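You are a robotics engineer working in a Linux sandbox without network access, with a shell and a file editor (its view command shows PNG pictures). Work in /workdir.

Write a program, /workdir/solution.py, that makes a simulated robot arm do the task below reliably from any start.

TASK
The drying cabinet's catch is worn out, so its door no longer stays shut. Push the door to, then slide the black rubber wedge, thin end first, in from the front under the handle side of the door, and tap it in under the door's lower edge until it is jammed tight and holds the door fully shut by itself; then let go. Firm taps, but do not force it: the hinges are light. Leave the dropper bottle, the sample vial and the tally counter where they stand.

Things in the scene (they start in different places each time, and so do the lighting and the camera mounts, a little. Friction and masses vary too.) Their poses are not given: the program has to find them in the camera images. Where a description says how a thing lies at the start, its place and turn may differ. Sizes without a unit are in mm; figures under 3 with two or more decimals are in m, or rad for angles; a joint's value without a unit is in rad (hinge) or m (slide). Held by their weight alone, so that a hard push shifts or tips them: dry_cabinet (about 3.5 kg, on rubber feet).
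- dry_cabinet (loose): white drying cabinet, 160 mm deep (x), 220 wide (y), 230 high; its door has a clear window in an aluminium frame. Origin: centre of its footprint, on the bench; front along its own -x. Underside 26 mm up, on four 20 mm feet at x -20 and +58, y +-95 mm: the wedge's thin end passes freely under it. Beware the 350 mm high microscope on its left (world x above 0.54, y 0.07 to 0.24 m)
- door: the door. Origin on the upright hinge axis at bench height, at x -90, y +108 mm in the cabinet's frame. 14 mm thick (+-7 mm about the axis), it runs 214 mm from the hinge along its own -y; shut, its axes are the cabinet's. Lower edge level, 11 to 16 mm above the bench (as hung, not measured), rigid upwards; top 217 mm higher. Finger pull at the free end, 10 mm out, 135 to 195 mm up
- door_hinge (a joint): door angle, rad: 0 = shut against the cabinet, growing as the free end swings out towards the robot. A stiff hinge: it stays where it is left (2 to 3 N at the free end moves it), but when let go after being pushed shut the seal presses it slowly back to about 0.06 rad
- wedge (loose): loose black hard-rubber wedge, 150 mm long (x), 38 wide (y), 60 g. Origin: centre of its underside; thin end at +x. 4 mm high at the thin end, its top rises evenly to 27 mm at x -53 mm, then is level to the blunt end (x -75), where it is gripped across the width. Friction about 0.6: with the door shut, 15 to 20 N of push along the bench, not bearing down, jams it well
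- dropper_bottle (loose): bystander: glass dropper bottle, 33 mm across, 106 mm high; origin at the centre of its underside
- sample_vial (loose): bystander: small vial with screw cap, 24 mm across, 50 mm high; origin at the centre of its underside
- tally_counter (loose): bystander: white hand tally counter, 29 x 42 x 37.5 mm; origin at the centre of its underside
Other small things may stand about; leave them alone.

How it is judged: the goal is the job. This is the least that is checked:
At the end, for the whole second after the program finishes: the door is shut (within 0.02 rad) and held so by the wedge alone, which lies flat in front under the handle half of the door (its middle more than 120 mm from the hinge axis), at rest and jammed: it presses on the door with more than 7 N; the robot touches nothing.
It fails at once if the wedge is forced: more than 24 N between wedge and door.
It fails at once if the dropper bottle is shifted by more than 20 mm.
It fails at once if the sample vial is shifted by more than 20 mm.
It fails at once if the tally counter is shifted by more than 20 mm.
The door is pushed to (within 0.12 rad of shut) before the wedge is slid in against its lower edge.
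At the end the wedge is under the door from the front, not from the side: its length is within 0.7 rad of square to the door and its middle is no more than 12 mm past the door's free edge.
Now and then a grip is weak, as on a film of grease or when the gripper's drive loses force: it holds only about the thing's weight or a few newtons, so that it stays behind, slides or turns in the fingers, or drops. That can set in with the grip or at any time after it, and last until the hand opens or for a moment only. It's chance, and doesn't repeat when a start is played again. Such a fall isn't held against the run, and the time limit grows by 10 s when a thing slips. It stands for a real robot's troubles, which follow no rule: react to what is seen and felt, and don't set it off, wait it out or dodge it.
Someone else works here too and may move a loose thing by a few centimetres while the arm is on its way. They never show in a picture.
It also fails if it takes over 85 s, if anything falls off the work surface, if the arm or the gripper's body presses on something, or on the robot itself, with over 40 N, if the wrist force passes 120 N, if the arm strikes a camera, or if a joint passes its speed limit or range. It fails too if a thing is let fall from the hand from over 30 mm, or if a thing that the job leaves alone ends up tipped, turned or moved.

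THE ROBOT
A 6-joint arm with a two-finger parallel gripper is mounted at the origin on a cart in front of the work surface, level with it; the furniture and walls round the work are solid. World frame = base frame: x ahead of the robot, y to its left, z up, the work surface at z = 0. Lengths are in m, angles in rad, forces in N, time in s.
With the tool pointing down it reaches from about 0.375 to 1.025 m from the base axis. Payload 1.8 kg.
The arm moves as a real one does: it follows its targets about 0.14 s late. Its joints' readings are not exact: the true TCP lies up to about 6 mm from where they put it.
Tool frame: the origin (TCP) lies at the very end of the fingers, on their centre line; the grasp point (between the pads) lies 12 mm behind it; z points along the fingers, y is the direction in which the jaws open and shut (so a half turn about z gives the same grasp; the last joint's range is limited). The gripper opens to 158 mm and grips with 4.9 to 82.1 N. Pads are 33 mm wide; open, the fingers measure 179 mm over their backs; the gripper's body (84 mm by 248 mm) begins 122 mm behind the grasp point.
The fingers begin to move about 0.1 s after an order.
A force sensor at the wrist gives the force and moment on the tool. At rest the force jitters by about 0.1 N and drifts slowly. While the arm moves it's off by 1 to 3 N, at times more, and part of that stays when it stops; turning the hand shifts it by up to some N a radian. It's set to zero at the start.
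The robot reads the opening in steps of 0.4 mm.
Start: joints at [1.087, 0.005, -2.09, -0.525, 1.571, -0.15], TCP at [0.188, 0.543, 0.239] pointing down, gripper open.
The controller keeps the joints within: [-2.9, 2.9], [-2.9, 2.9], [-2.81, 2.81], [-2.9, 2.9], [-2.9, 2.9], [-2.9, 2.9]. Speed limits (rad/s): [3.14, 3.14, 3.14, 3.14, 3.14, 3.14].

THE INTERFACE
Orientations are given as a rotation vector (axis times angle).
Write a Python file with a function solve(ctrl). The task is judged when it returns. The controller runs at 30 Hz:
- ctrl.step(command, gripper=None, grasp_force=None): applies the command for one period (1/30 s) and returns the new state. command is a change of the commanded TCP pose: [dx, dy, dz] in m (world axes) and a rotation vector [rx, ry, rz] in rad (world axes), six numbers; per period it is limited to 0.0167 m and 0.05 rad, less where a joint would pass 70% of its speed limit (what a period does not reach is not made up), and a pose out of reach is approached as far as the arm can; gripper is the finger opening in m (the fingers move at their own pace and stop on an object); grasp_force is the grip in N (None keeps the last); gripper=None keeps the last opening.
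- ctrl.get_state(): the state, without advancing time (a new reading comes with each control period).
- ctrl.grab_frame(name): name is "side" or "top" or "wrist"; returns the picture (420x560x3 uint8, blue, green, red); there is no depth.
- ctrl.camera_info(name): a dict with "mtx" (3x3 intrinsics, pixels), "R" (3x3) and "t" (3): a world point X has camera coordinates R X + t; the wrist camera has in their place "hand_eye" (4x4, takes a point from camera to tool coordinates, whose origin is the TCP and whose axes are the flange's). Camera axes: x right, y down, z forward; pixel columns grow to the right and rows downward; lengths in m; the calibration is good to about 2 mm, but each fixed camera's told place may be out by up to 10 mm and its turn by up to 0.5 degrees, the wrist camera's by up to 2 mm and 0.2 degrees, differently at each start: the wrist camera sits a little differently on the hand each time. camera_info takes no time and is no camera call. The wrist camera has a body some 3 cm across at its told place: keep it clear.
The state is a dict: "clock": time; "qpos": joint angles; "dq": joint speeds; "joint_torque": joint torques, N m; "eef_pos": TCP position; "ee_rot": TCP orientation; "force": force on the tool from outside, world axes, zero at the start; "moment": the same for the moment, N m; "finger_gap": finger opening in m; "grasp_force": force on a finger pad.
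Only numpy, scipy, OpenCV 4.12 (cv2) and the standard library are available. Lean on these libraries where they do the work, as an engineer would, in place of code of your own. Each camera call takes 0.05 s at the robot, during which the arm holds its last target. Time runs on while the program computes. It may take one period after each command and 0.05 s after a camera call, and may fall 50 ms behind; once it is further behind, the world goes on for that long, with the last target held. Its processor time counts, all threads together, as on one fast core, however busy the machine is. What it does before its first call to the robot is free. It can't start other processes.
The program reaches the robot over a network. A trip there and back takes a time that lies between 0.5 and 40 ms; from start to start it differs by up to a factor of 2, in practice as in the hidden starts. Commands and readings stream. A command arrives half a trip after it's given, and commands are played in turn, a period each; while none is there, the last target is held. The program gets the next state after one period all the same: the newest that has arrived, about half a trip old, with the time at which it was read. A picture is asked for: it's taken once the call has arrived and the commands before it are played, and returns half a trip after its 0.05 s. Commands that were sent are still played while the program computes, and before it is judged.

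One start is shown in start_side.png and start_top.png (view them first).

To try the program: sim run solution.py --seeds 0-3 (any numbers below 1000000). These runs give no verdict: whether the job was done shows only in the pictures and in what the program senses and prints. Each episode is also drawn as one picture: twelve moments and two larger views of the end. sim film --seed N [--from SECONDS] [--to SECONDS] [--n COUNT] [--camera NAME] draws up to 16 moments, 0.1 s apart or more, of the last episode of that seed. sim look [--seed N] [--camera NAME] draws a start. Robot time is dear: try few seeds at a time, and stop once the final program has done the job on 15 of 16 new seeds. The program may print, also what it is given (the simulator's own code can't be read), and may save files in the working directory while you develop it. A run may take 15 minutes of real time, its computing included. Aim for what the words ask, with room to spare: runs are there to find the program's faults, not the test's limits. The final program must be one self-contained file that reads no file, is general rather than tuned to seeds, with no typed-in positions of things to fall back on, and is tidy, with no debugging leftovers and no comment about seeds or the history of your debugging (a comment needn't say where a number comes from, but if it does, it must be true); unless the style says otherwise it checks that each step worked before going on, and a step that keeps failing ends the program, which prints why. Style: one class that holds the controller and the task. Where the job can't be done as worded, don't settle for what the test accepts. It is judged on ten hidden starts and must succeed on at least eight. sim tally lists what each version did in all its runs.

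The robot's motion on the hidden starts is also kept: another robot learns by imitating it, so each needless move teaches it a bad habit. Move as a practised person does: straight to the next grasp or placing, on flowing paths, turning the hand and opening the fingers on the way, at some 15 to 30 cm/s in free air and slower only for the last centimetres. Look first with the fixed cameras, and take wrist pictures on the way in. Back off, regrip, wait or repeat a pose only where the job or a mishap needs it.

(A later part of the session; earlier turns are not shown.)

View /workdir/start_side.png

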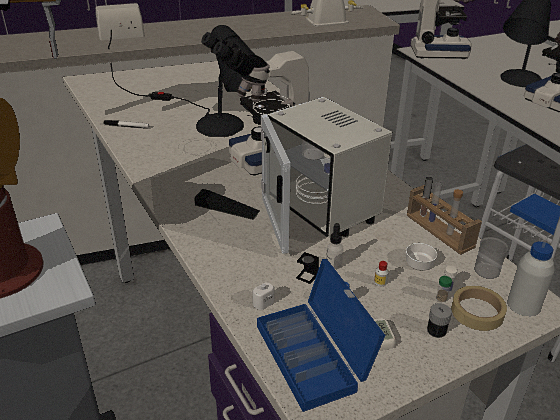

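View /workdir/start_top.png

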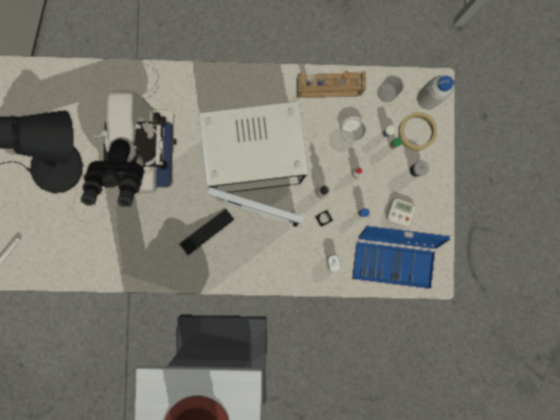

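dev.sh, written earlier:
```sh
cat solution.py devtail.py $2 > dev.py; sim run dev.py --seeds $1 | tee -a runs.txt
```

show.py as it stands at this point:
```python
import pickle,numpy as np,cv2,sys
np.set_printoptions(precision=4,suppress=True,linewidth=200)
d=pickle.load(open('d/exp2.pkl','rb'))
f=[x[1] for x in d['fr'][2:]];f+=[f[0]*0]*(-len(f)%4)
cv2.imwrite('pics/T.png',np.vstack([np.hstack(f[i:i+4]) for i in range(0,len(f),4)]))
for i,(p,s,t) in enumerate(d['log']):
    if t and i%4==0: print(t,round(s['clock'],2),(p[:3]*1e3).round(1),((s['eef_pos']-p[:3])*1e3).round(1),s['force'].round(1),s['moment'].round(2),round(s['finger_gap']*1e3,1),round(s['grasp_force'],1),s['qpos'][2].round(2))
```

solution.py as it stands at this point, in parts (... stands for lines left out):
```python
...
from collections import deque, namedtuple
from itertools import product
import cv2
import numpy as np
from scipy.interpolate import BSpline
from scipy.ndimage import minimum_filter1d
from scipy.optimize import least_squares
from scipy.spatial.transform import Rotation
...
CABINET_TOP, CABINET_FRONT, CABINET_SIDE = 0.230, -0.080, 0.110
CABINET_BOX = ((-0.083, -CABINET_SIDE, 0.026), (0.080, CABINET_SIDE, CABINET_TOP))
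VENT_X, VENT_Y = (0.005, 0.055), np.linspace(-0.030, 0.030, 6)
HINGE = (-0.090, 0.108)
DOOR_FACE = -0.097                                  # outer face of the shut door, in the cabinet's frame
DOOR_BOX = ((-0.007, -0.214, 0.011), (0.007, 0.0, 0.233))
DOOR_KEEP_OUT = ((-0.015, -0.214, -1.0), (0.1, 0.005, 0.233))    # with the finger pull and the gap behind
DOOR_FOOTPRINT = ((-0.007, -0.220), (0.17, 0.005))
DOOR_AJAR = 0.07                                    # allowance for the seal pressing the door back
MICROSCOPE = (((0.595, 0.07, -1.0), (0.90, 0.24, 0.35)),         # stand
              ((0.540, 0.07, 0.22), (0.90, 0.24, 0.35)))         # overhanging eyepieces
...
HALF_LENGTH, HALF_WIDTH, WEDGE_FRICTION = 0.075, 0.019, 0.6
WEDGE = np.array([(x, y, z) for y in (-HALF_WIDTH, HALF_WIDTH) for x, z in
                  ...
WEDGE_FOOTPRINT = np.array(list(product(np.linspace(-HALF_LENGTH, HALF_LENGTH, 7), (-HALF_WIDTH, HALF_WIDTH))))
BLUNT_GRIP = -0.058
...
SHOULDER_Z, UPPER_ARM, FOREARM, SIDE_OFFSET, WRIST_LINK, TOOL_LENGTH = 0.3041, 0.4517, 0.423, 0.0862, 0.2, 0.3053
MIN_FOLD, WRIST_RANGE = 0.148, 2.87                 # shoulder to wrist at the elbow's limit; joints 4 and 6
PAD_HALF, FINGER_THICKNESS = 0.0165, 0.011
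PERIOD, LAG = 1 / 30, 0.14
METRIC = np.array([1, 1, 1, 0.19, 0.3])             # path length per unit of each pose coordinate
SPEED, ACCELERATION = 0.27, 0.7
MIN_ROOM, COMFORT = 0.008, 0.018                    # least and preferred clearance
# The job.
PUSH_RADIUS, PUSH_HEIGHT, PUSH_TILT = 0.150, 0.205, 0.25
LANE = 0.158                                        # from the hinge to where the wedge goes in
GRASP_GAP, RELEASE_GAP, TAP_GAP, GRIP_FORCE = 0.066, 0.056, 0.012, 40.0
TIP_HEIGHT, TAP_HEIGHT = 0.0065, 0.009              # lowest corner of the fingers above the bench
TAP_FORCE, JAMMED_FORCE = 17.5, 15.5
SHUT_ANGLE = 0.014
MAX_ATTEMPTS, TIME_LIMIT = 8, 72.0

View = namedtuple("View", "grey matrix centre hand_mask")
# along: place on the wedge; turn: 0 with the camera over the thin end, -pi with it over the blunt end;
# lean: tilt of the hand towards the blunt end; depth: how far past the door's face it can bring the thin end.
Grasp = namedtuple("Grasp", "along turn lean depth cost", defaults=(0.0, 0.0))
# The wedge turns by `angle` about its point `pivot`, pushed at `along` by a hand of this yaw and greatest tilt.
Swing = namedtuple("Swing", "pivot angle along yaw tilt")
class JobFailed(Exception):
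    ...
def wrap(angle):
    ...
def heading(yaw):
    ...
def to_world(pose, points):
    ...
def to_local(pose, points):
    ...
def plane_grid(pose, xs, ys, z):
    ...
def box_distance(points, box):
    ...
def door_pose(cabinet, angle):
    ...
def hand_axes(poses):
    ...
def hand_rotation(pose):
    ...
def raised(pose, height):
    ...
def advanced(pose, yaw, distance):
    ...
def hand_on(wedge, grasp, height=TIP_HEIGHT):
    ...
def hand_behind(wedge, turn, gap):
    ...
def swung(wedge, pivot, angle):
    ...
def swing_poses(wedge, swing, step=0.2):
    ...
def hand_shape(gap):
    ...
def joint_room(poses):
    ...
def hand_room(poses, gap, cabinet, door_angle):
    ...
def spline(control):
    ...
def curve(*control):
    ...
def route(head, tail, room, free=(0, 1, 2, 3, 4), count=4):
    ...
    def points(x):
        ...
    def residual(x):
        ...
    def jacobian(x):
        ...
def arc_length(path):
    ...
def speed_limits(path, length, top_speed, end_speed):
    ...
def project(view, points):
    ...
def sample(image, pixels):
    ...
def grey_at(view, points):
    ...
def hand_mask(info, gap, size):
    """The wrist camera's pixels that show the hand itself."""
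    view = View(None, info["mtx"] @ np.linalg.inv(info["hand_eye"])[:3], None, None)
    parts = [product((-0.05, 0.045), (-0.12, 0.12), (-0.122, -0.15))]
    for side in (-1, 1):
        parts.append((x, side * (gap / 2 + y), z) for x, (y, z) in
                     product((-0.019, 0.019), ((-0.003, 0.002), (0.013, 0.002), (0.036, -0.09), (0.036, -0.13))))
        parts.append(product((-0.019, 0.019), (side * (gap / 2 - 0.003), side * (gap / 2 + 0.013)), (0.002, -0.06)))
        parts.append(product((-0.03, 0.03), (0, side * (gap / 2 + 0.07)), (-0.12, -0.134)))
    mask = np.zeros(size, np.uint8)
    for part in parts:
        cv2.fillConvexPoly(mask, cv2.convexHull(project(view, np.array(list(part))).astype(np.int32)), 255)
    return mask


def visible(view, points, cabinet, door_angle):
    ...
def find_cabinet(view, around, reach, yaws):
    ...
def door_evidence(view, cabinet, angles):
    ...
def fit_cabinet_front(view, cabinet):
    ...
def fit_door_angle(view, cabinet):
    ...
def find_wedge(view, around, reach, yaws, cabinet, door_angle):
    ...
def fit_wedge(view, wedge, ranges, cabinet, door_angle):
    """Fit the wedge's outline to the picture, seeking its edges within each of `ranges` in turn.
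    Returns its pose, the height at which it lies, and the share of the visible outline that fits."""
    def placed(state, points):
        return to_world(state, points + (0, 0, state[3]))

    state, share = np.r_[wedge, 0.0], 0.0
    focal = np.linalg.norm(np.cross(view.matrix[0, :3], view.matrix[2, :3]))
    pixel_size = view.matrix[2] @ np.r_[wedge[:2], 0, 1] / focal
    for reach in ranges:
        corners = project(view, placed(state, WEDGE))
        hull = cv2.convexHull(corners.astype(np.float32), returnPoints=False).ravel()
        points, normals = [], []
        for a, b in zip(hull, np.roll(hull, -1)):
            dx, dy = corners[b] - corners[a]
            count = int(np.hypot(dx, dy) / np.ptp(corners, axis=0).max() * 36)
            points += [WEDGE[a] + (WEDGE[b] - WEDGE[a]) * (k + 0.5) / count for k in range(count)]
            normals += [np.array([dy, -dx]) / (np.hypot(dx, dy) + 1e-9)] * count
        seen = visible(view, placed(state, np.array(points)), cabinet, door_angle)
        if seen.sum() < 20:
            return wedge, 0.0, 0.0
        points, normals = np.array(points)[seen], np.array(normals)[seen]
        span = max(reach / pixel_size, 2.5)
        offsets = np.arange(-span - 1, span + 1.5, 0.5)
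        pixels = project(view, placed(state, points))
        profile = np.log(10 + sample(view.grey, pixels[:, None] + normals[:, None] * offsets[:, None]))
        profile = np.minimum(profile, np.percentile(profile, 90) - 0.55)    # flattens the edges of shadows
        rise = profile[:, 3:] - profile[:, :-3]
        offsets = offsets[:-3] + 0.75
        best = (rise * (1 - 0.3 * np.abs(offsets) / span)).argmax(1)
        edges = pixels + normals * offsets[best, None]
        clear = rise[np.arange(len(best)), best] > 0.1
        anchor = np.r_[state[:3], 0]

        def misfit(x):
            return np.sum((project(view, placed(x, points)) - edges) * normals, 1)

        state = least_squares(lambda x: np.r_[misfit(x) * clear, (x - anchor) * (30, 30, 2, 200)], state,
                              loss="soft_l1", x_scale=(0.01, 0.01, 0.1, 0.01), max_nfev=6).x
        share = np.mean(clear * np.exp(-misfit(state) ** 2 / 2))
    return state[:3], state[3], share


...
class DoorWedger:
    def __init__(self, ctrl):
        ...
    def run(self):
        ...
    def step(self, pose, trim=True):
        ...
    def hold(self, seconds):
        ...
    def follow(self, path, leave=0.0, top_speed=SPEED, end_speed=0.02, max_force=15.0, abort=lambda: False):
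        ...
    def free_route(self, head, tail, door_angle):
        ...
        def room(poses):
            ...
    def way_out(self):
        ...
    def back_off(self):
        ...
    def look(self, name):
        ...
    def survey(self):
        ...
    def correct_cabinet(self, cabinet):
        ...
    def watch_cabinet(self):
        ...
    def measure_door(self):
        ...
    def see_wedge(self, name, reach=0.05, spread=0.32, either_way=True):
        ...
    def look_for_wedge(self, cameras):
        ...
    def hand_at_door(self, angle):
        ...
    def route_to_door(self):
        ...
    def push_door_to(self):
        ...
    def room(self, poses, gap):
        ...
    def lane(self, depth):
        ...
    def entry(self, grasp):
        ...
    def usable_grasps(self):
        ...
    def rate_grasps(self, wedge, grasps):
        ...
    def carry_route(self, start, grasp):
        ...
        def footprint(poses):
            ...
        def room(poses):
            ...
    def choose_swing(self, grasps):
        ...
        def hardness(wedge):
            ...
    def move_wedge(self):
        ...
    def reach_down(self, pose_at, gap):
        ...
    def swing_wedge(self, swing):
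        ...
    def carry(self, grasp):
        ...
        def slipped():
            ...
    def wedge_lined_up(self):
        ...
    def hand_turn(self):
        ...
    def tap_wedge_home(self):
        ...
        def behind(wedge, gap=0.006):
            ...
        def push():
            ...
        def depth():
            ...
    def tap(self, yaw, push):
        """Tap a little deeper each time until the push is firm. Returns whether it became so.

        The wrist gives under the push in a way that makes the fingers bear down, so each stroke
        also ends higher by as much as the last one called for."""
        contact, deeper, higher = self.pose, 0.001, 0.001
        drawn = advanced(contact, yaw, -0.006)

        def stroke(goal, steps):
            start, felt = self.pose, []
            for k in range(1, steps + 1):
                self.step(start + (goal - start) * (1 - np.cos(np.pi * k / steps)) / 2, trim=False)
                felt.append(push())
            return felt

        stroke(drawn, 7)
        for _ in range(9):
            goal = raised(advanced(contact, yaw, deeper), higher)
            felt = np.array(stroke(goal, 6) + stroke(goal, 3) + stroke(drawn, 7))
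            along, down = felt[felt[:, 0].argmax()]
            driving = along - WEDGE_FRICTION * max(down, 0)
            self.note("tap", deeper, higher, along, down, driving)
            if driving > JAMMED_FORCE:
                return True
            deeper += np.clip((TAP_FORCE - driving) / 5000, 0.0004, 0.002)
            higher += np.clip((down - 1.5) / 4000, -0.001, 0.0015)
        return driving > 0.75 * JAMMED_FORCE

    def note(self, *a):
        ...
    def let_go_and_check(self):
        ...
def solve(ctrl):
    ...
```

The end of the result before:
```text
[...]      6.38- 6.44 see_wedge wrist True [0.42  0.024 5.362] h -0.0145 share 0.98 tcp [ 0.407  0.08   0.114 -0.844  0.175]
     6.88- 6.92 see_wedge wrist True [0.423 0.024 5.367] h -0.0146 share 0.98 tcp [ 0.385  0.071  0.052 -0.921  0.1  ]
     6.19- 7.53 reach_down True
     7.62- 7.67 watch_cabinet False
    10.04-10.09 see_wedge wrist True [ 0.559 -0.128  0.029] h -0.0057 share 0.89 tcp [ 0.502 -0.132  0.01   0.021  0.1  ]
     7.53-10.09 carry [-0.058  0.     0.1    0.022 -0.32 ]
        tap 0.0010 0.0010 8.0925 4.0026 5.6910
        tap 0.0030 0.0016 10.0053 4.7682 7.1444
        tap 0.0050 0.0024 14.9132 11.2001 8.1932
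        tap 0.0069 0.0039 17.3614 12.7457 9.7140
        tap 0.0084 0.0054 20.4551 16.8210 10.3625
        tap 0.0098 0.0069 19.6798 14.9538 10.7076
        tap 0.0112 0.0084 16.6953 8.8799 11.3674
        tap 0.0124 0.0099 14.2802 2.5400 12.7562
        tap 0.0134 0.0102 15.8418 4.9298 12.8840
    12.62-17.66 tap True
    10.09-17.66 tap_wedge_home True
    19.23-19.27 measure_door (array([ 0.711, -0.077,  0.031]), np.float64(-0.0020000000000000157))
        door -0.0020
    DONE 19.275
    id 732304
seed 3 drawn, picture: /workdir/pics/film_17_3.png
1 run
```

```bash
cd /workdir; cat > lg.py <<'E'
import pickle,sys,numpy as np
np.set_printoptions(precision=4,suppress=True,linewidth=200)
L=pickle.load(open(f'd/r{sys.argv[1]}.pkl','rb'));t0,t1,n=map(float,sys.argv[2:5])
for p,s,t in [x for x in L['log'] if t0<=x[1]['clock']<=t1][::int(n)]:
    print('%.2f'%s['clock'],t,(p[:3]*1e3).round(1),(s['eef_pos']*1e3).round(1),s['force'].round(1),s['qpos'][1:4],round(s['finger_gap']*1e3,1),round(s['grasp_force'],1))
E
cat > fr.py <<'E'
import pickle,sys,numpy as np,cv2
from solution import *
L=pickle.load(open(f'd/r{sys.argv[1]}.pkl','rb'));ev={e[0]:e for e in L['ev']};T=[]
for i,(n,t,v) in enumerate(L['fr']):
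    v=View(*v);a=cv2.cvtColor((255*(v.grey/255.)**.7).astype('u1'),cv2.COLOR_GRAY2BGR)
    if v.hand_mask is not None: cv2.drawContours(a,cv2.findContours(v.hand_mask,0,2)[0],-1,(255,0,0))
    if i in ev:
        W=to_world(ev[i][1],WEDGE)
        for P,c in((W[:5],(0,255,255)),(W[5:],(0,255,255)),(W[[3,4,9,8]],(255,0,255))):cv2.polylines(a,[(project(v,P)*16).astype('i4')],True,c if ev[i][3] else (0,0,255),1,cv2.LINE_AA,4)
    cv2.putText(a,'%d %s %.1f'%(i,n,t),(5,410),0,.7,(0,255,0),2);T.append(a)
T+=[T[0]*0]*(-len(T)%4)
cv2.imwrite('pics/F.png',np.vstack([np.hstack(T[i:i+4]) for i in range(0,len(T),4)]))
E
python3 lg.py 732304 10.0 17.7 2; python3 fr.py 732304
```

View /workdir/pics/F.png

```text
10.01 carry [ 502.1 -131.6    9.6] [ 504.7 -130.1    9.3] [ 0.4 -1.4 -0.3] [ 0.4568 -2.4804 -1.4554] 47.6 0.0
10.12 tap_wedge_home [ 501.3 -131.5    9.7] [ 504.1 -130.     8.9] [-0.3 -0.9 -0.9] [ 0.4571 -2.4809 -1.455 ] 55.3 0.0
10.19 tap_wedge_home [ 497.5 -131.4    9.8] [ 504.6 -130.2    9.3] [ 0.4 -1.2  0. ] [ 0.4568 -2.4805 -1.4554] 56.0 0.0
10.26 tap_wedge_home [ 490.6 -131.3   10. ] [ 503.7 -129.9    9. ] [ 2.3 -2.5 -0.1] [ 0.457  -2.4824 -1.457 ] 56.0 0.0
10.32 tap_wedge_home [ 481.8 -131.    10.3] [ 498.9 -128.7    8.7] [ 0.9 -1.8 -0.8] [ 0.4549 -2.4956 -1.4692] 56.0 0.0
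10.39 tap_wedge_home [ 474.9 -130.8   10.5] [ 490.9 -128.8    9. ] [ 0.5 -0.1 -0.8] [ 0.4503 -2.5167 -1.4884] 56.0 0.0
10.46 tap_wedge_home [ 469.5 -130.7   10.7] [ 482.2 -128.7    9.3] [-1.6 -1.4 -0.7] [ 0.4453 -2.5393 -1.5083] 56.0 0.0
10.53 tap_wedge_home [ 465.2 -130.6   10.9] [ 475.  -129.1    9.8] [-1.  -1.1 -0.4] [ 0.4411 -2.5585 -1.5261] 56.0 0.0
10.59 tap_wedge_home [ 461.9 -130.5   11. ] [ 469.5 -129.9   10.6] [-0.4 -1.6 -0.5] [ 0.4379 -2.5736 -1.5415] 56.0 0.0
10.66 tap_wedge_home [ 461.5 -130.5   11. ] [ 465.2 -130.6   11.3] [-0.8 -1.3 -0.8] [ 0.4355 -2.5855 -1.5539] 56.0 0.0
10.72 tap_wedge_home [ 461.5 -130.5   11. ] [ 462.3 -131.    11.4] [-0.  -1.2 -1.2] [ 0.4343 -2.593  -1.5612] 56.0 0.0
10.79 tap_wedge_home [ 461.5 -130.5   11. ] [ 461.4 -131.3   11.7] [-0.4 -1.  -0.6] [ 0.4339 -2.5959 -1.5648] 45.8 0.0
10.86 tap_wedge_home [ 461.5 -130.5   11. ] [ 461.2 -131.6   11.9] [ 0.3 -1.3 -0.3] [ 0.4338 -2.5967 -1.5666] 28.2 0.0
10.93 tap_wedge_home [ 462.3 -130.5   11. ] [ 461.2 -131.6   11.9] [ 0.1 -1.2 -0.3] [ 0.4338 -2.597  -1.567 ] 16.1 0.0
10.99 tap_wedge_home [ 465.7 -130.4   11. ] [ 461.2 -131.6   11.9] [ 0.4 -1.2 -0.4] [ 0.4338 -2.597  -1.567 ] 13.2 0.0
11.06 tap_wedge_home [ 468.9 -130.3   11. ] [ 461.3 -131.6   11.9] [-0.8 -0.7 -0.4] [ 0.4338 -2.5968 -1.5668] 12.1 0.0
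11.12 tap_wedge_home [ 471.7 -130.2   11. ] [ 464.  -132.5   12.7] [-0.5 -0.7 -1.8] [ 0.434  -2.5915 -1.5643] 12.1 0.0
11.19 tap_wedge_home [ 474.2 -130.1   11. ] [ 468.9 -133.    13.9] [ 0.6 -0.8  0.3] [ 0.4342 -2.582  -1.5582] 12.1 0.0
11.26 tap_wedge_home [ 476.3 -130.1   11. ] [ 472.2 -132.5   13.4] [-0.2 -0.8  0.5] [ 0.4368 -2.5733 -1.5505] 12.1 0.6
11.32 tap_wedge_home [ 478.2 -130.    11. ] [ 474.7 -131.3   12.3] [-0.7 -1.2 -0.3] [ 0.4399 -2.566  -1.5434] 12.1 0.2
11.39 tap_wedge_home [ 480.  -129.9   11. ] [ 476.9 -130.4   11.4] [-0.2 -1.3 -0.2] [ 0.443  -2.5597 -1.5377] 12.1 0.2
11.46 tap_wedge_home [ 481.9 -129.9   11. ] [ 478.8 -129.6   10.5] [-1.  -1.4 -0.1] [ 0.4456 -2.5542 -1.5329] 12.1 0.2
11.53 tap_wedge_home [ 483.8 -129.8   11. ] [ 480.7 -128.9   10. ] [-0.7 -1.   0. ] [ 0.4477 -2.5492 -1.5289] 12.1 0.2
11.59 tap_wedge_home [ 485.6 -129.8   11. ] [ 482.6 -128.6    9.8] [-0.5 -1.2 -0.1] [ 0.4494 -2.5445 -1.5254] 12.1 0.3
11.66 tap_wedge_home [ 487.5 -129.7   11. ] [ 484.5 -128.4    9.7] [-0.1 -1.5  0.1] [ 0.4506 -2.54   -1.5222] 12.1 0.2
11.72 tap_wedge_home [ 489.4 -129.7   11. ] [ 486.4 -128.4    9.8] [-0.1 -0.9 -0.5] [ 0.4517 -2.5357 -1.5191] 12.1 0.2
11.79 tap_wedge_home [ 491.2 -129.6   11. ] [ 487.8 -128.6    9.7] [-2.2 -0.9  0.3] [ 0.4526 -2.5318 -1.5159] 12.1 0.9
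11.86 tap_wedge_home [ 492.6 -129.6   11. ] [ 488.9 -128.9    9.7] [-4.4 -0.7  2.5] [ 0.4533 -2.5285 -1.5129] 12.1 2.3
11.93 tap_wedge_home [ 493.6 -129.6   11. ] [ 490.5 -129.     9.7] [-3.6 -0.9  1.7] [ 0.4541 -2.5248 -1.5101] 12.1 2.0
11.99 tap_wedge_home [ 494.5 -129.5   11. ] [ 492.  -129.1    9.8] [-3.  -0.7 -0.2] [ 0.4551 -2.5213 -1.508 ] 12.1 1.7
12.06 tap_wedge_home [ 495.4 -129.5   11. ] [ 493.1 -129.1    9.8] [-3.6 -1.1 -0.2] [ 0.4558 -2.5188 -1.5063] 12.1 1.7
12.12 tap_wedge_home [ 496.4 -129.5   11. ] [ 494.1 -129.1    9.8] [-3.1 -1.1 -0.4] [ 0.4565 -2.5164 -1.5047] 12.1 1.6
12.19 tap_wedge_home [ 497.3 -129.5   11. ] [ 495.1 -129.1    9.8] [-3.1 -1.4 -1. ] [ 0.4572 -2.5141 -1.5032] 12.1 1.6
12.26 tap_wedge_home [ 498.2 -129.4   11. ] [ 496.2 -129.1    9.8] [-3.  -1.1 -1.3] [ 0.4578 -2.5117 -1.5017] 12.1 1.5
12.32 tap_wedge_home [ 499.2 -129.4   11. ] [ 497.2 -129.2    9.9] [-2.9 -1.2 -1.7] [ 0.4584 -2.5095 -1.5003] 12.1 1.5
12.39 tap_wedge_home [ 500.1 -129.4   11. ] [ 498.2 -129.2   10. ] [-3.2 -1.  -1.9] [ 0.459  -2.5072 -1.4988] 12.1 1.6
12.46 tap_wedge_home [ 501.  -129.3   11. ] [ 499.1 -129.2   10. ] [-3.3 -1.5 -2.3] [ 0.4596 -2.505  -1.4974] 12.1 1.7
12.53 tap_wedge_home [ 502.  -129.3   11. ] [ 500.1 -129.2   10. ] [-3.5 -1.8 -2. ] [ 0.4601 -2.5028 -1.4959] 12.1 1.8
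12.59 tap_wedge_home [ 502.9 -129.3   11. ] [ 501.  -129.3   10. ] [-4.4 -1.  -1.9] [ 0.4607 -2.5006 -1.4944] 12.1 2.4
12.66 tap [ 503.1 -129.3   11. ] [ 501.3 -129.2    9.7] [-6.4 -1.2 -0.2] [ 0.4614 -2.4991 -1.4925] 12.1 3.1
12.72 tap [ 501.  -129.3   11. ] [ 501.8 -129.3    9.7] [-6.8 -0.9  0.3] [ 0.4617 -2.4977 -1.4914] 12.1 3.7
12.79 tap [ 498.5 -129.4   11. ] [ 501.8 -129.3    9.7] [-6.6 -1.3 -0.1] [ 0.4617 -2.4978 -1.4914] 12.1 3.4
12.86 tap [ 497.4 -129.5   11. ] [ 501.7 -129.2    9.8] [-5.3 -1.8 -1.1] [ 0.4617 -2.498  -1.4917] 12.1 2.7
12.93 tap [ 499.1 -129.4   11.2] [ 501.5 -128.7    9.8] [-1.6 -2.3 -1.3] [ 0.4615 -2.4991 -1.4928] 12.1 1.1
12.99 tap [ 502.6 -129.3   11.7] [ 501.4 -128.2    9.7] [-1.8 -2.2 -0.3] [ 0.4614 -2.4998 -1.4933] 12.1 0.9
13.06 tap [ 504.4 -129.3   12. ] [ 501.4 -128.2    9.7] [-1.9 -2.4 -0.4] [ 0.4614 -2.4998 -1.4932] 12.1 0.9
13.12 tap [ 504.4 -129.3   12. ] [ 501.6 -128.2    9.7] [-5.5 -1.   1.1] [ 0.4615 -2.4991 -1.4924] 12.1 2.7
13.19 tap [ 504.  -129.3   11.9] [ 501.8 -128.5    9.7] [-7.4 -0.3  2.4] [ 0.4614 -2.4981 -1.4908] 12.1 3.8
13.26 tap [ 501.7 -129.3   11.6] [ 501.8 -128.5    9.6] [-7.9 -0.3  3.4] [ 0.4614 -2.4977 -1.4901] 12.1 4.0
13.32 tap [ 498.7 -129.4   11.2] [ 501.8 -128.5    9.6] [-7.9 -0.1  3.6] [ 0.4614 -2.4977 -1.4901] 12.1 4.0
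13.39 tap [ 497.4 -129.5   11. ] [ 501.7 -128.5    9.7] [-3.5 -2.   1.3] [ 0.4614 -2.4983 -1.491 ] 12.1 1.9
13.46 tap [ 499.6 -129.4   11.4] [ 501.5 -127.8    9.8] [-0.1 -2.3 -0. ] [ 0.4614 -2.5005 -1.4944] 12.1 0.4
13.53 tap [ 504.1 -129.3   12.2] [ 501.3 -126.3    9.8] [-0.3 -0.3 -1.4] [ 0.4611 -2.5019 -1.4954] 12.1 0.2
13.59 tap [ 506.4 -129.2   12.6] [ 501.4 -126.9   10.1] [-2.  -0.8 -1.7] [ 0.4606 -2.5016 -1.4951] 12.1 0.7
13.66 tap [ 506.4 -129.2   12.6] [ 501.8 -127.4    9.9] [-7.7  1.   3. ] [ 0.46   -2.4987 -1.4896] 12.1 3.9
13.72 tap [ 505.9 -129.2   12.5] [ 502.4 -128.1    9.9] [-9.6  0.7  3.9] [ 0.4596 -2.4959 -1.485 ] 12.1 5.0
13.79 tap [ 502.9 -129.3   12. ] [ 502.4 -128.1   10. ] [-9.8  0.8  4. ] [ 0.4594 -2.4955 -1.4839] 12.1 4.9
13.86 tap [ 499.1 -129.4   11.3] [ 502.4 -128.1   10. ] [-9.4  0.6  3.3] [ 0.4593 -2.4955 -1.4838] 12.1 4.8
13.93 tap [ 497.4 -129.5   11. ] [ 502.2 -128.    10.1] [-2.2 -1.9 -1.8] [ 0.4592 -2.4967 -1.4859] 12.1 1.4
13.99 tap [ 500.1 -129.4   11.6] [ 501.9 -127.4   10.7] [-0.8 -1.  -0.4] [ 0.4589 -2.5007 -1.4931] 12.1 0.1
14.06 tap [ 505.6 -129.2   12.8] [ 501.9 -127.3   11.2] [-0.8 -0.7 -0.6] [ 0.4584 -2.5018 -1.4952] 12.1 0.1
14.12 tap [ 508.4 -129.1   13.4] [ 502.1 -127.5   11.3] [-3.8  0.5  0.4] [ 0.458  -2.5011 -1.4941] 12.1 1.2
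14.19 tap [ 508.4 -129.1   13.4] [ 502.6 -128.1   11. ] [-12.    2.8   7.9] [ 0.4571 -2.4967 -1.4851] 12.1 5.9
14.26 tap [ 507.8 -129.2   13.3] [ 503.2 -128.8   11. ] [-14.6   2.9  10.5] [ 0.4566 -2.4936 -1.48  ] 12.1 7.4
14.32 tap [ 504.1 -129.3   12.5] [ 503.3 -128.8   11. ] [-14.8   3.   10.4] [ 0.4563 -2.4931 -1.4788] 12.1 7.4
14.39 tap [ 499.4 -129.4   11.4] [ 503.3 -128.8   11. ] [-14.2   2.7  10.2] [ 0.4563 -2.4932 -1.4789] 12.1 7.1
14.46 tap [ 497.4 -129.5   11. ] [ 503.  -128.7   11.2] [-2.8 -0.4  0.6] [ 0.4567 -2.4953 -1.4832] 12.1 1.7
14.53 tap [ 500.6 -129.4   12. ] [ 502.2 -128.8   11.8] [-0.1 -0.7 -0.3] [ 0.4566 -2.5    -1.492 ] 12.1 0.0
14.59 tap [ 507.  -129.2   13.9] [ 501.9 -128.5   11.9] [-0.1 -1.1 -1. ] [ 0.4566 -2.5013 -1.4939] 12.1 0.0
14.66 tap [ 510.2 -129.1   14.9] [ 502.6 -129.1   12.1] [-2.4 -1.3 -0.5] [ 0.4562 -2.4994 -1.4916] 12.1 0.2
14.72 tap [ 510.2 -129.1   14.9] [ 503.2 -129.2   11.8] [-15.7   2.8  12.1] [ 0.4542 -2.4938 -1.4785] 12.1 7.8
14.79 tap [ 509.6 -129.1   14.7] [ 503.7 -129.6   11.9] [-17.1   2.7  12.3] [ 0.4531 -2.4904 -1.4716] 12.1 8.7
14.86 tap [ 505.2 -129.2   13.4] [ 503.8 -129.6   11.9] [-16.9   2.3  11.8] [ 0.4527 -2.4897 -1.47  ] 12.1 8.5
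14.93 tap [ 499.8 -129.4   11.7] [ 503.8 -129.6   11.9] [-15.5   1.9  11. ] [ 0.4527 -2.4899 -1.4702] 12.1 7.8
14.99 tap [ 497.4 -129.5   11. ] [ 503.4 -129.4   12.2] [-2.5 -1.6 -1.7] [ 0.4533 -2.4932 -1.4774] 12.1 1.6
15.06 tap [ 501.  -129.4   12.3] [ 502.9 -129.5   13.3] [-0.8 -1.9 -0.2] [ 0.4529 -2.4992 -1.4893] 12.1 0.0
15.12 tap [ 508.2 -129.1   15.1] [ 502.6 -129.4   13.4] [ 0.2 -1.1 -1. ] [ 0.4531 -2.5006 -1.4921] 12.1 0.0
15.19 tap [ 511.8 -129.    16.4] [ 503.2 -129.8   13.4] [-3.3 -0.8  1.7] [ 0.4529 -2.498  -1.4881] 12.1 1.1
15.26 tap [ 511.8 -129.    16.4] [ 503.7 -130.    12.5] [-18.2   2.2  14.7] [ 0.4517 -2.4912 -1.4727] 12.1 9.3
15.32 tap [ 511.1 -129.1   16.1] [ 504.2 -130.2   12.5] [-20.5   2.2  16.4] [ 0.4503 -2.4878 -1.4649] 12.1 10.2
15.39 tap [ 506.2 -129.2   14.3] [ 504.7 -130.4   12.6] [-17.1   1.5  12.9] [ 0.4502 -2.4863 -1.463 ] 12.1 8.9
15.46 tap [ 500.1 -129.4   12. ] [ 504.6 -130.3   12.6] [-15.    0.3  10.8] [ 0.4502 -2.4864 -1.4633] 12.1 7.8
15.53 tap [ 497.4 -129.5   11. ] [ 504.2 -130.    13. ] [-1.6 -2.2 -2.6] [ 0.4512 -2.4909 -1.4729] 12.1 1.5
15.59 tap [ 501.3 -129.3   12.7] [ 503.5 -129.5   13.8] [-0.  -1.1 -0. ] [ 0.4518 -2.4979 -1.4875] 12.1 0.0
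15.66 tap [ 509.3 -129.1   16.2] [ 502.4 -129.3   13.3] [-0.6 -1.2 -1.7] [ 0.4524 -2.5004 -1.4899] 12.1 0.0
15.72 tap [ 513.2 -129.    17.9] [ 503.8 -129.6   13.7] [-1.3 -1.4 -0.1] [ 0.4519 -2.4964 -1.4849] 12.1 0.0
15.79 tap [ 513.2 -129.    17.9] [ 504.5 -129.9   12.8] [-16.7   2.   13.4] [ 0.4502 -2.4883 -1.4667] 12.1 8.8
15.86 tap [ 512.4 -129.    17.6] [ 505.1 -130.1   12.8] [-19.7   1.5  14.5] [ 0.4484 -2.4842 -1.4572] 12.1 10.0
15.93 tap [ 507.1 -129.2   15.2] [ 505.4 -130.2   12.9] [-17.3   0.7  12. ] [ 0.4481 -2.4829 -1.455 ] 12.1 9.0
15.99 tap [ 500.4 -129.4   12.3] [ 505.4 -130.1   12.9] [-13.9  -0.4   8.7] [ 0.4481 -2.4832 -1.4555] 12.1 7.5
16.06 tap [ 497.4 -129.5   11. ] [ 504.9 -129.5   13.3] [-2.4 -1.9 -3.3] [ 0.4498 -2.4888 -1.4683] 12.1 1.0
16.12 tap [ 501.7 -129.3   13.1] [ 504.  -129.2   13.7] [ 0.  -1.3  0.2] [ 0.4522 -2.4967 -1.4857] 12.1 0.0
16.19 tap [ 510.3 -129.1   17.3] [ 501.9 -128.8   12.5] [-1.7 -1.6 -2.8] [ 0.4533 -2.5    -1.4879] 12.1 0.0
16.26 tap [ 514.6 -129.    19.4] [ 503.9 -129.1   13.2] [-1.1 -1.1  0.3] [ 0.4522 -2.495  -1.4813] 12.1 0.0
16.32 tap [ 514.6 -129.    19.4] [ 505.2 -129.4   13.1] [-13.1   0.7   7.2] [ 0.4485 -2.4856 -1.4603] 12.1 6.4
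16.39 tap [ 513.7 -129.    19. ] [ 505.7 -129.6   13.1] [-16.7   0.6   8.5] [ 0.4459 -2.481  -1.4486] 12.1 8.4
16.46 tap [ 507.9 -129.2   16.1] [ 506.  -129.6   13.2] [-14.3   0.1   5.5] [ 0.4454 -2.4795 -1.4458] 12.1 7.4
16.52 tap [ 500.6 -129.4   12.6] [ 506.  -129.6   13.3] [-10.6  -1.4   1.3] [ 0.4455 -2.48   -1.4468] 12.1 5.8
16.59 tap [ 497.4 -129.5   11. ] [ 505.7 -128.8   13.8] [-1.6 -1.1 -1.5] [ 0.4479 -2.487  -1.4637] 12.1 0.9
16.66 tap [ 502.  -129.3   13.5] [ 504.6 -129.2   14.1] [ 0.3 -1.4  1.1] [ 0.4513 -2.4955 -1.4841] 12.1 0.0
16.73 tap [ 511.2 -129.1   18.4] [ 502.  -128.6   12.5] [-2.1 -1.5 -3.1] [ 0.4529 -2.4996 -1.4863] 12.1 0.0
16.79 tap [ 515.8 -128.9   20.9] [ 504.1 -128.8   13.3] [-1.1 -0.6 -0.9] [ 0.451  -2.4938 -1.4778] 12.1 0.0
16.86 tap [ 515.8 -128.9   20.9] [ 506.  -129.6   13.7] [-9.7 -0.1  0.9] [ 0.4461 -2.4827 -1.4538] 12.1 5.1
16.93 tap [ 514.9 -129.    20.4] [ 506.3 -129.6   13.8] [-13.8   0.3   1.7] [ 0.4427 -2.478  -1.4401] 12.1 7.0
16.99 tap [ 508.6 -129.1   17.1] [ 506.7 -129.6   13.9] [-11.   -1.   -1.5] [ 0.4421 -2.4764 -1.437 ] 12.1 5.8
17.06 tap [ 500.8 -129.4   12.8] [ 506.7 -129.5   14. ] [-8.2 -1.7 -4. ] [ 0.4422 -2.477  -1.4385] 12.1 4.7
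17.12 tap [ 497.4 -129.5   11. ] [ 506.5 -128.9   14.8] [-2.1 -1.4 -1. ] [ 0.445  -2.4853 -1.4596] 12.1 1.4
17.19 tap [ 502.2 -129.3   13.5] [ 505.3 -129.1   14.8] [ 1.2 -0.9  0.5] [ 0.4498 -2.4944 -1.4822] 12.1 0.0
17.26 tap [ 511.9 -129.    18.6] [ 502.3 -128.5   12.8] [-2.2 -1.5 -4.5] [ 0.4521 -2.4989 -1.4848] 12.1 0.0
17.32 tap [ 516.7 -128.9   21.2] [ 504.8 -128.7   13.8] [-1.1 -1.8 -1. ] [ 0.4501 -2.4927 -1.4765] 12.1 0.0
17.39 tap [ 516.7 -128.9   21.2] [ 506.8 -129.5   14.1] [-11.4  -0.2   3.1] [ 0.4455 -2.4812 -1.4521] 12.1 5.7
17.46 tap [ 515.8 -128.9   20.7] [ 507.2 -129.6   14.2] [-14.8  -0.1   3.1] [ 0.4423 -2.4761 -1.4383] 12.1 7.4
17.52 tap [ 509.2 -129.1   17.2] [ 507.8 -129.6   14.4] [-11.   -1.1  -1.4] [ 0.4419 -2.474  -1.4351] 12.1 5.8
17.59 tap [ 501.  -129.3   12.9] [ 507.8 -129.6   14.5] [-7.7 -1.9 -4.7] [ 0.442  -2.4748 -1.4368] 12.1 4.5
17.66 tap [ 497.4 -129.5   11. ] [ 507.6 -129.    15.4] [-1.2 -2.  -1. ] [ 0.4448 -2.4836 -1.459 ] 12.1 0.8
```

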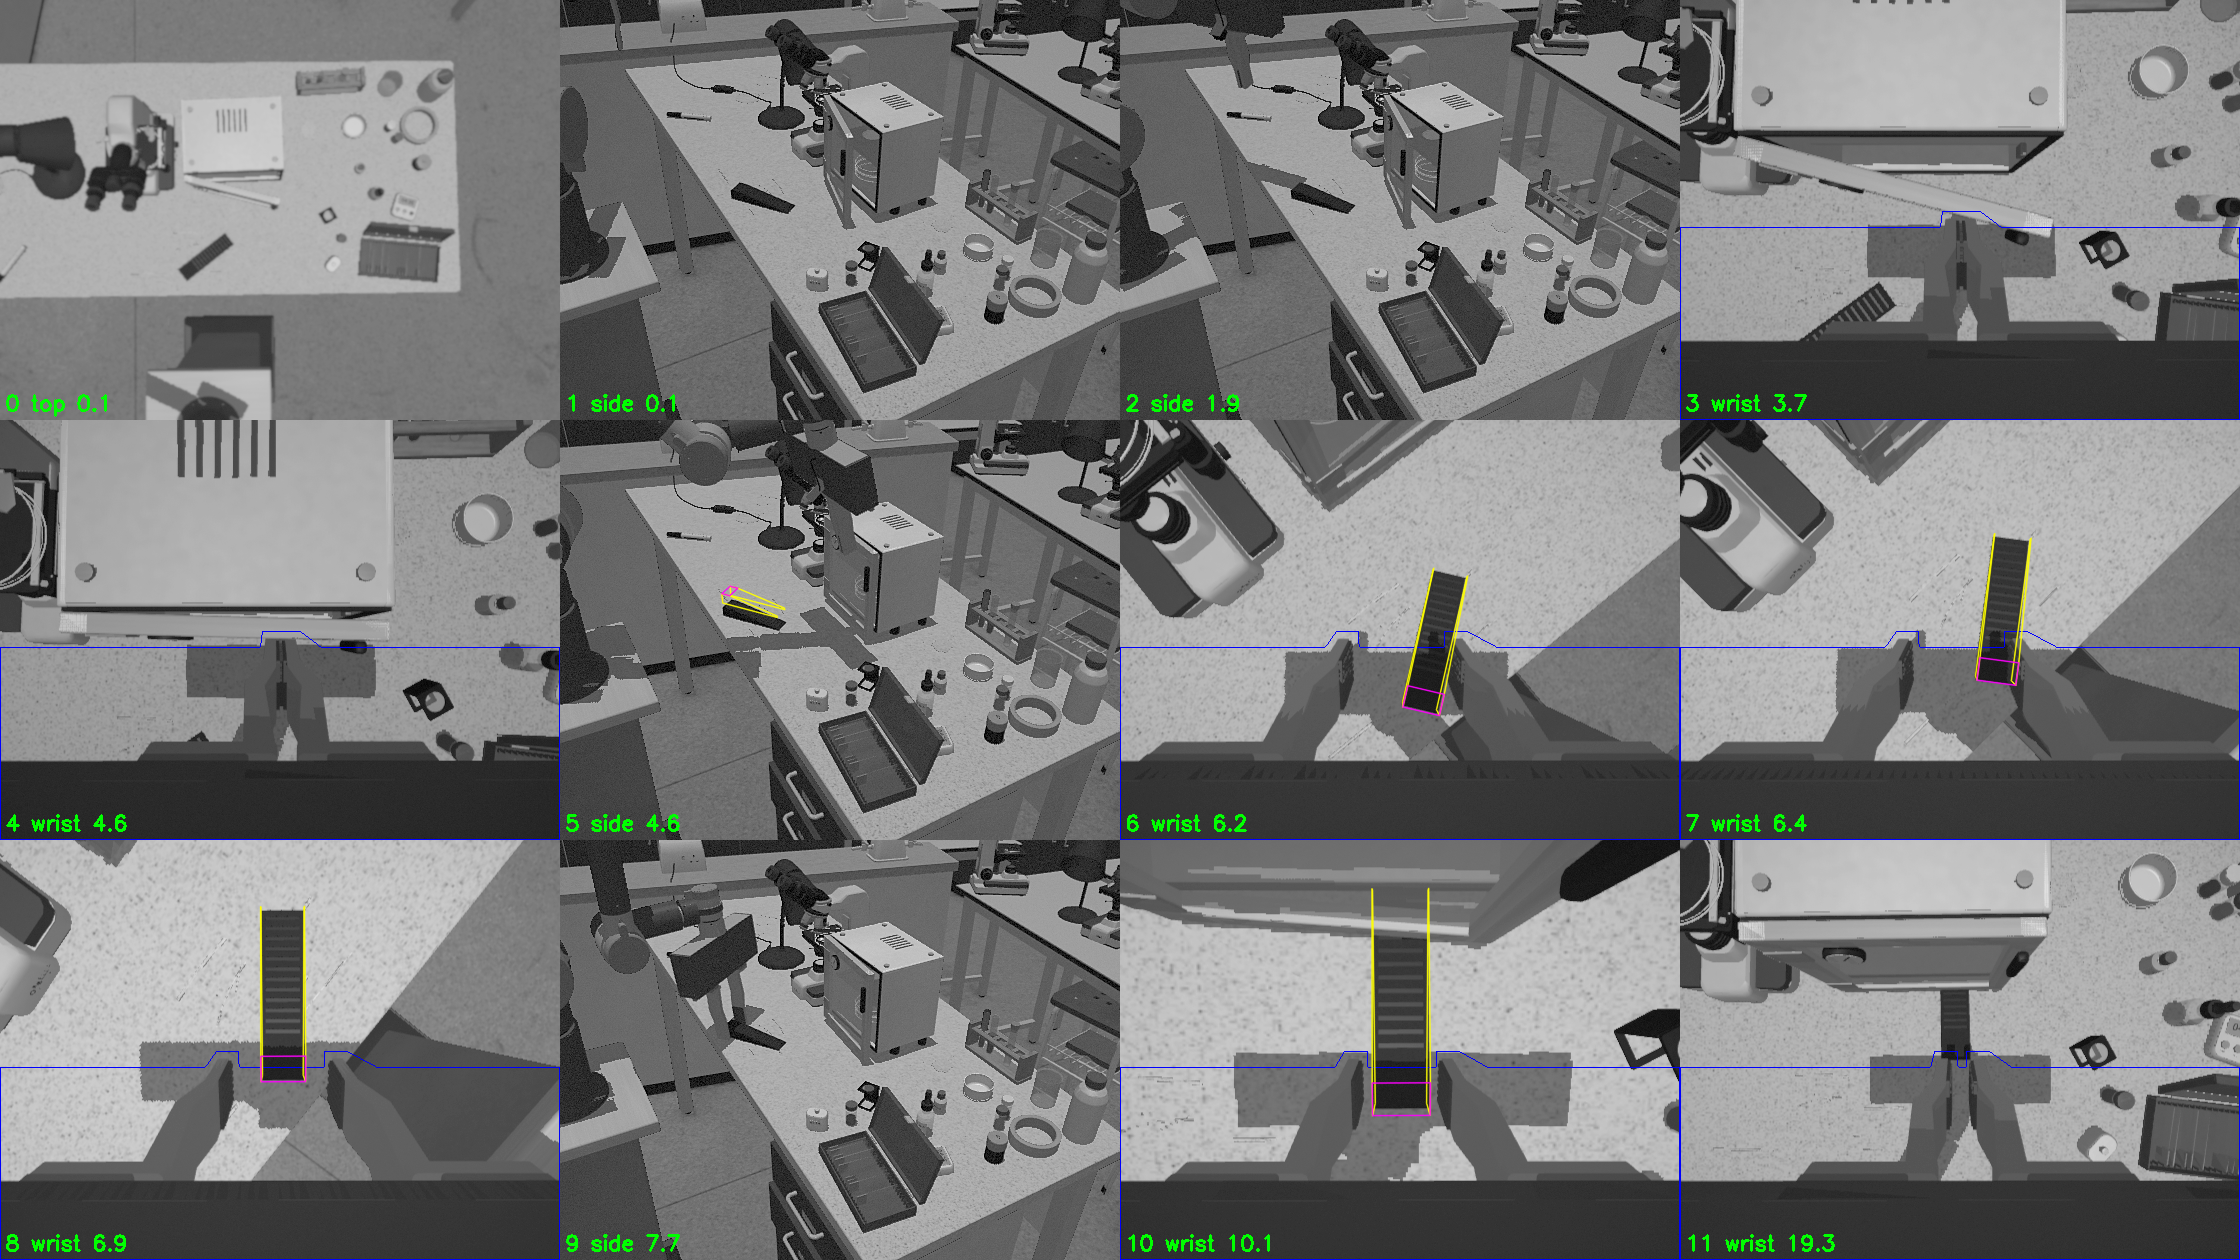

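```bash
cd /workdir; python3 - <<'E'
s=open('solution.py').read()
def rep(a,b):
    global s
    assert s.count(a)==1,a
    s=s.replace(a,b)
rep("product((-0.05, 0.045), (-0.12, 0.12), (-0.122, -0.15))","product((-0.06, 0.028), (-0.124, 0.124), (-0.15, -0.2))")
rep("product((-0.03, 0.03), (0, side * (gap / 2 + 0.07)), (-0.12, -0.134))","product((-0.02, 0.022), (0, side * (gap / 2 + 0.07)), (-0.133, -0.16))")
rep("(x - anchor) * (30, 30, 2, 200)]","(x - anchor) * trust]")
rep("    focal = np.linalg","    trust = (30, 30, 2, 1e4 if view.hand_mask is None else 200)    # only the wrist camera is near enough to tell height\n    focal = np.linalg")
a=s.index("        contact, deeper, higher =");b=s.index("    def note(")
s=s[:a]+'''        contact, deeper, higher = self.pose, 0.006, 0.0045

        def stroke(goal, steps, lead=1.0):
            start, felt = self.pose, []
            for k in range(1, steps + 1):
                progress = np.minimum(k / steps * np.array([1, 1, lead, 1, 1]), 1)
                self.step(start + (goal - start) * (1 - np.cos(np.pi * progress)) / 2, trim=False)
                felt.append(push())
            return felt

        def draw_back():
            """Down and back to just off the wedge; down first, so as not to lift its end."""
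            advance = (self.state["eef_pos"] - contact[:3])[:2] @ heading(yaw)
            return stroke(advanced(contact, yaw, advance - 0.006), 7, lead=1.6)

        draw_back()
        for _ in range(MAX_TAPS):
            goal = raised(advanced(contact, yaw, deeper), higher)
            felt = np.array(stroke(goal, 7) + stroke(goal, 4) + draw_back())
            along, down = felt[felt[:, 0] > 0.85 * felt[:, 0].max()].mean(0)
            driving = along - WEDGE_FRICTION * max(down, 0)
            self.note("tap", deeper, higher, along, down, driving, felt[:, 1].min(), self.state["eef_pos"][0] - contact[0])
            if driving > JAMMED_FORCE:
                return True
            more = np.clip(0.0008 * (TAP_FORCE - driving), 0.001, 0.005)
            deeper += more
            higher += 0.6 * more + np.clip(0.0003 * (down - 3), -0.002, 0.002)
        return driving > 0.75 * JAMMED_FORCE

'''+s[b:]
rep("MAX_ATTEMPTS, TIME_LIMIT = 8, 72.0","MAX_TAPS, MAX_ATTEMPTS, TIME_LIMIT = 7, 8, 72.0")
open('solution.py','w').write(s)
E
cat > t4.py <<'E'
import pickle
from solution import *
np.set_printoptions(precision=4,suppress=True)
L=pickle.load(open('d/r732304.pkl','rb'));info=pickle.load(open('d/exp2.pkl','rb'))['fr'][2][2]
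for i,w,c,r in L['ev']:
    n,t,v=L['fr'][i];v=View(*v);v=v._replace(grey=v.grey.astype('f4'))
    if n=='wrist':
        v=v._replace(hand_mask=hand_mask(info,.066 if t<9 else .056,v.grey.shape));print(i,fit_wedge(v,w,(.012,.005,.003),c,.07))
E
python3 t4.py
cat > pull.py <<'E'
def EXTRA(J):
    J.hold(1.5);print('door later',J.measure_door()[1])
    J.door_angle=0.;J.see_wedge('wrist',either_way=False);g=Grasp(-.06,J.hand_turn(),.12 if not J.hand_turn() else .15)
    J.gap=.066;p=hand_on(J.wedge,g);J.follow(curve(J.pose,raised(p,.08),raised(p,.04),p));F0=J.hold(.6);J.gap=.02;J.hold(.4)
    yaw=J.cabinet[2];x0=J.state['eef_pos'].copy();out=[]
    for k in range(150):
        F=J.state['force']-F0
        J.step(raised(advanced(J.pose,yaw,-.004/30),np.clip(F[2]*.00003,-.0003,.0003)),trim=False)
        if k%8==0:out.append('%.1f:%.1f/%.1f'%((x0-J.state['eef_pos'])[:2]@heading(yaw)*1e3,F[:2]@heading(yaw),F[2]))
    print('pull mm:F/Fz',' '.join(out))
    J.gap=.06;J.hold(.3);J.follow(curve(J.pose,raised(J.pose,.04),raised(advanced(J.pose,yaw,-.0),.04)+(0,.07,0,0,0),J.pose+(0,.07,.005,0,0)));F0=J.hold(.4)
    for k in range(150):
        J.step(raised(J.pose,-.0002),trim=False)
        if J.state['force'][2]-F0[2]>2.5:break
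    print('bench at',J.state['eef_pos'][2]-PAD_HALF*abs(np.sin(J.pose[4])))
E
sh dev.sh 1 pull.py;  sh dev.sh 2 pull.py
```

```text
6 (array([0.4205, 0.0283, 5.3613]), np.float64(-0.012258267263160311), np.float64(0.9628623387655406))
7 (array([0.4193, 0.0252, 5.3637]), np.float64(-0.01156559432750272), np.float64(0.9634045762542836))
8 (array([0.4227, 0.0245, 5.3662]), np.float64(-0.012044070086335113), np.float64(0.959682258415012))
10 (array([ 0.5615, -0.1275,  0.0288]), np.float64(-0.007995175731910836), np.float64(0.972618058659895))
seed 1: ran (30.61 s, 0.14 s of it while the program computed)
  peaks (forces smoothed over 0.04 s; joint_speed as a share of its limit): {'wrist_N': 16.32, 'joint_speed': 0.5}
  printed:
     0.00- 0.10 survey (array([ 0.635, -0.158,  0.135]), 0.33, array([ 0.462, -0.076,  2.67 ]))
     1.93- 1.98 watch_cabinet False
     3.78- 3.84 measure_door (array([ 0.639, -0.149,  0.131]), np.float64(0.2849999999999997))
     4.71- 4.76 measure_door (array([ 0.638, -0.147,  0.136]), np.float64(0.030999999999999958))
     4.76- 4.81 see_wedge side True [ 0.476 -0.068  5.879] h -0.0000 share 0.78 tcp [ 0.528 -0.205  0.205  0.131  0.25 ]
     6.02- 6.07 see_wedge wrist True [ 0.469 -0.068  5.853] h -0.0178 share 0.95 tcp [ 0.411 -0.08   0.12  -0.325  0.131]
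     6.40- 6.45 see_wedge wrist True [ 0.47  -0.073  5.859] h -0.0090 share 0.85 tcp [ 0.417 -0.045  0.057 -0.425  0.101]
     4.81- 7.08 reach_down True
     7.18- 7.23 watch_cabinet False
     9.67- 9.72 see_wedge wrist True [ 0.5   -0.214  0.139] h -0.0066 share 0.97 tcp [ 0.439 -0.225  0.01   0.131  0.1  ]
     7.08- 9.72 carry [-0.058  0.     0.1    0.022 -0.32 ]
        tap 0.0060 0.0045 5.0332 -2.7437 5.0332 -3.3032 0.0025
        tap 0.0110 0.0058 9.6354 6.9480 5.4666 -1.8533 0.0089
        tap 0.0160 0.0100 10.5307 3.7804 8.2624 -3.2511 0.0099
        tap 0.0210 0.0132 17.1405 13.4688 9.0592 -4.3911 0.0112
        tap 0.0260 0.0182 15.9420 -2.7447 15.9420 -3.7590 0.0142
    11.35-14.58 tap True
     9.72-14.58 tap_wedge_home True
    16.15-16.20 measure_door (array([ 0.64 , -0.149,  0.141]), np.float64(-0.0020000000000000157))
        door -0.0020
    DONE 16.2
    17.70-17.76 measure_door (array([ 0.64 , -0.149,  0.141]), np.float64(-0.0010000000000000165))
    door later -0.0010000000000000165
    17.76-17.81 see_wedge wrist True [ 0.532 -0.208  0.138] h -0.0112 share 0.97 tcp [ 0.455 -0.223  0.22   0.131  0.22 ]
    pull mm:F/Fz -0.0:-4.7/-3.2 -0.1:-5.8/-3.1 -0.1:-5.3/-3.3 -0.2:-5.4/-3.9 -0.2:-5.2/-4.5 -0.2:-6.0/1.5 -0.2:0.3/-4.8 -0.2:2.0/2.2 0.2:6.9/0.8 0.8:7.3/1.8 1.4:8.6/3.1 2.8:8.6/3.2 5.0:6.7/0.9 6.4:6.5/0.5 7.7:6.7/0.7 8.9:6.4/0.7 10.2:6.5/0.5 11.4:6.6/0.6 12.7:6.1/0.9
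    bench at -0.0029747749415654228
    id 982286
seed 1 drawn, picture: /workdir/pics/film_18_1.png
1 run
seed 2: ran (7.07 s, 0.15 s of it while the program computed)
  peaks (forces smoothed over 0.04 s; joint_speed as a share of its limit): {'wrist_N': 5.05, 'joint_speed': 0.55}; upsets: ['wedge was moved 19 mm at 5.2 s']
  printed:
     0.00- 0.10 survey (array([ 0.709, -0.151, -0.124]), 0.45, array([ 0.529, -0.133,  1.728]))
     1.87- 1.93 watch_cabinet False
     3.69- 3.74 measure_door (array([ 0.698, -0.155, -0.124]), np.float64(0.21399999999999983))
     4.44- 4.49 measure_door (array([ 0.697, -0.154, -0.124]), np.float64(0.026999999999999958))
     4.49- 4.54 see_wedge side True [ 0.517 -0.14   4.855] h -0.0000 share 0.81 tcp [ 0.576 -0.181  0.205 -0.124  0.25 ]
     5.64- 5.69 see_wedge wrist True [ 0.536 -0.146  4.857] h -0.0133 share 0.77 tcp [ 0.556 -0.094  0.134 -0.134  0.51 ]
     4.54- 5.69 reach_down False
    STOPPED there is no room to grasp the wedge or to push it free
    id 198203
seed 2 drawn, picture: /workdir/pics/film_19_2.png
1 run
```

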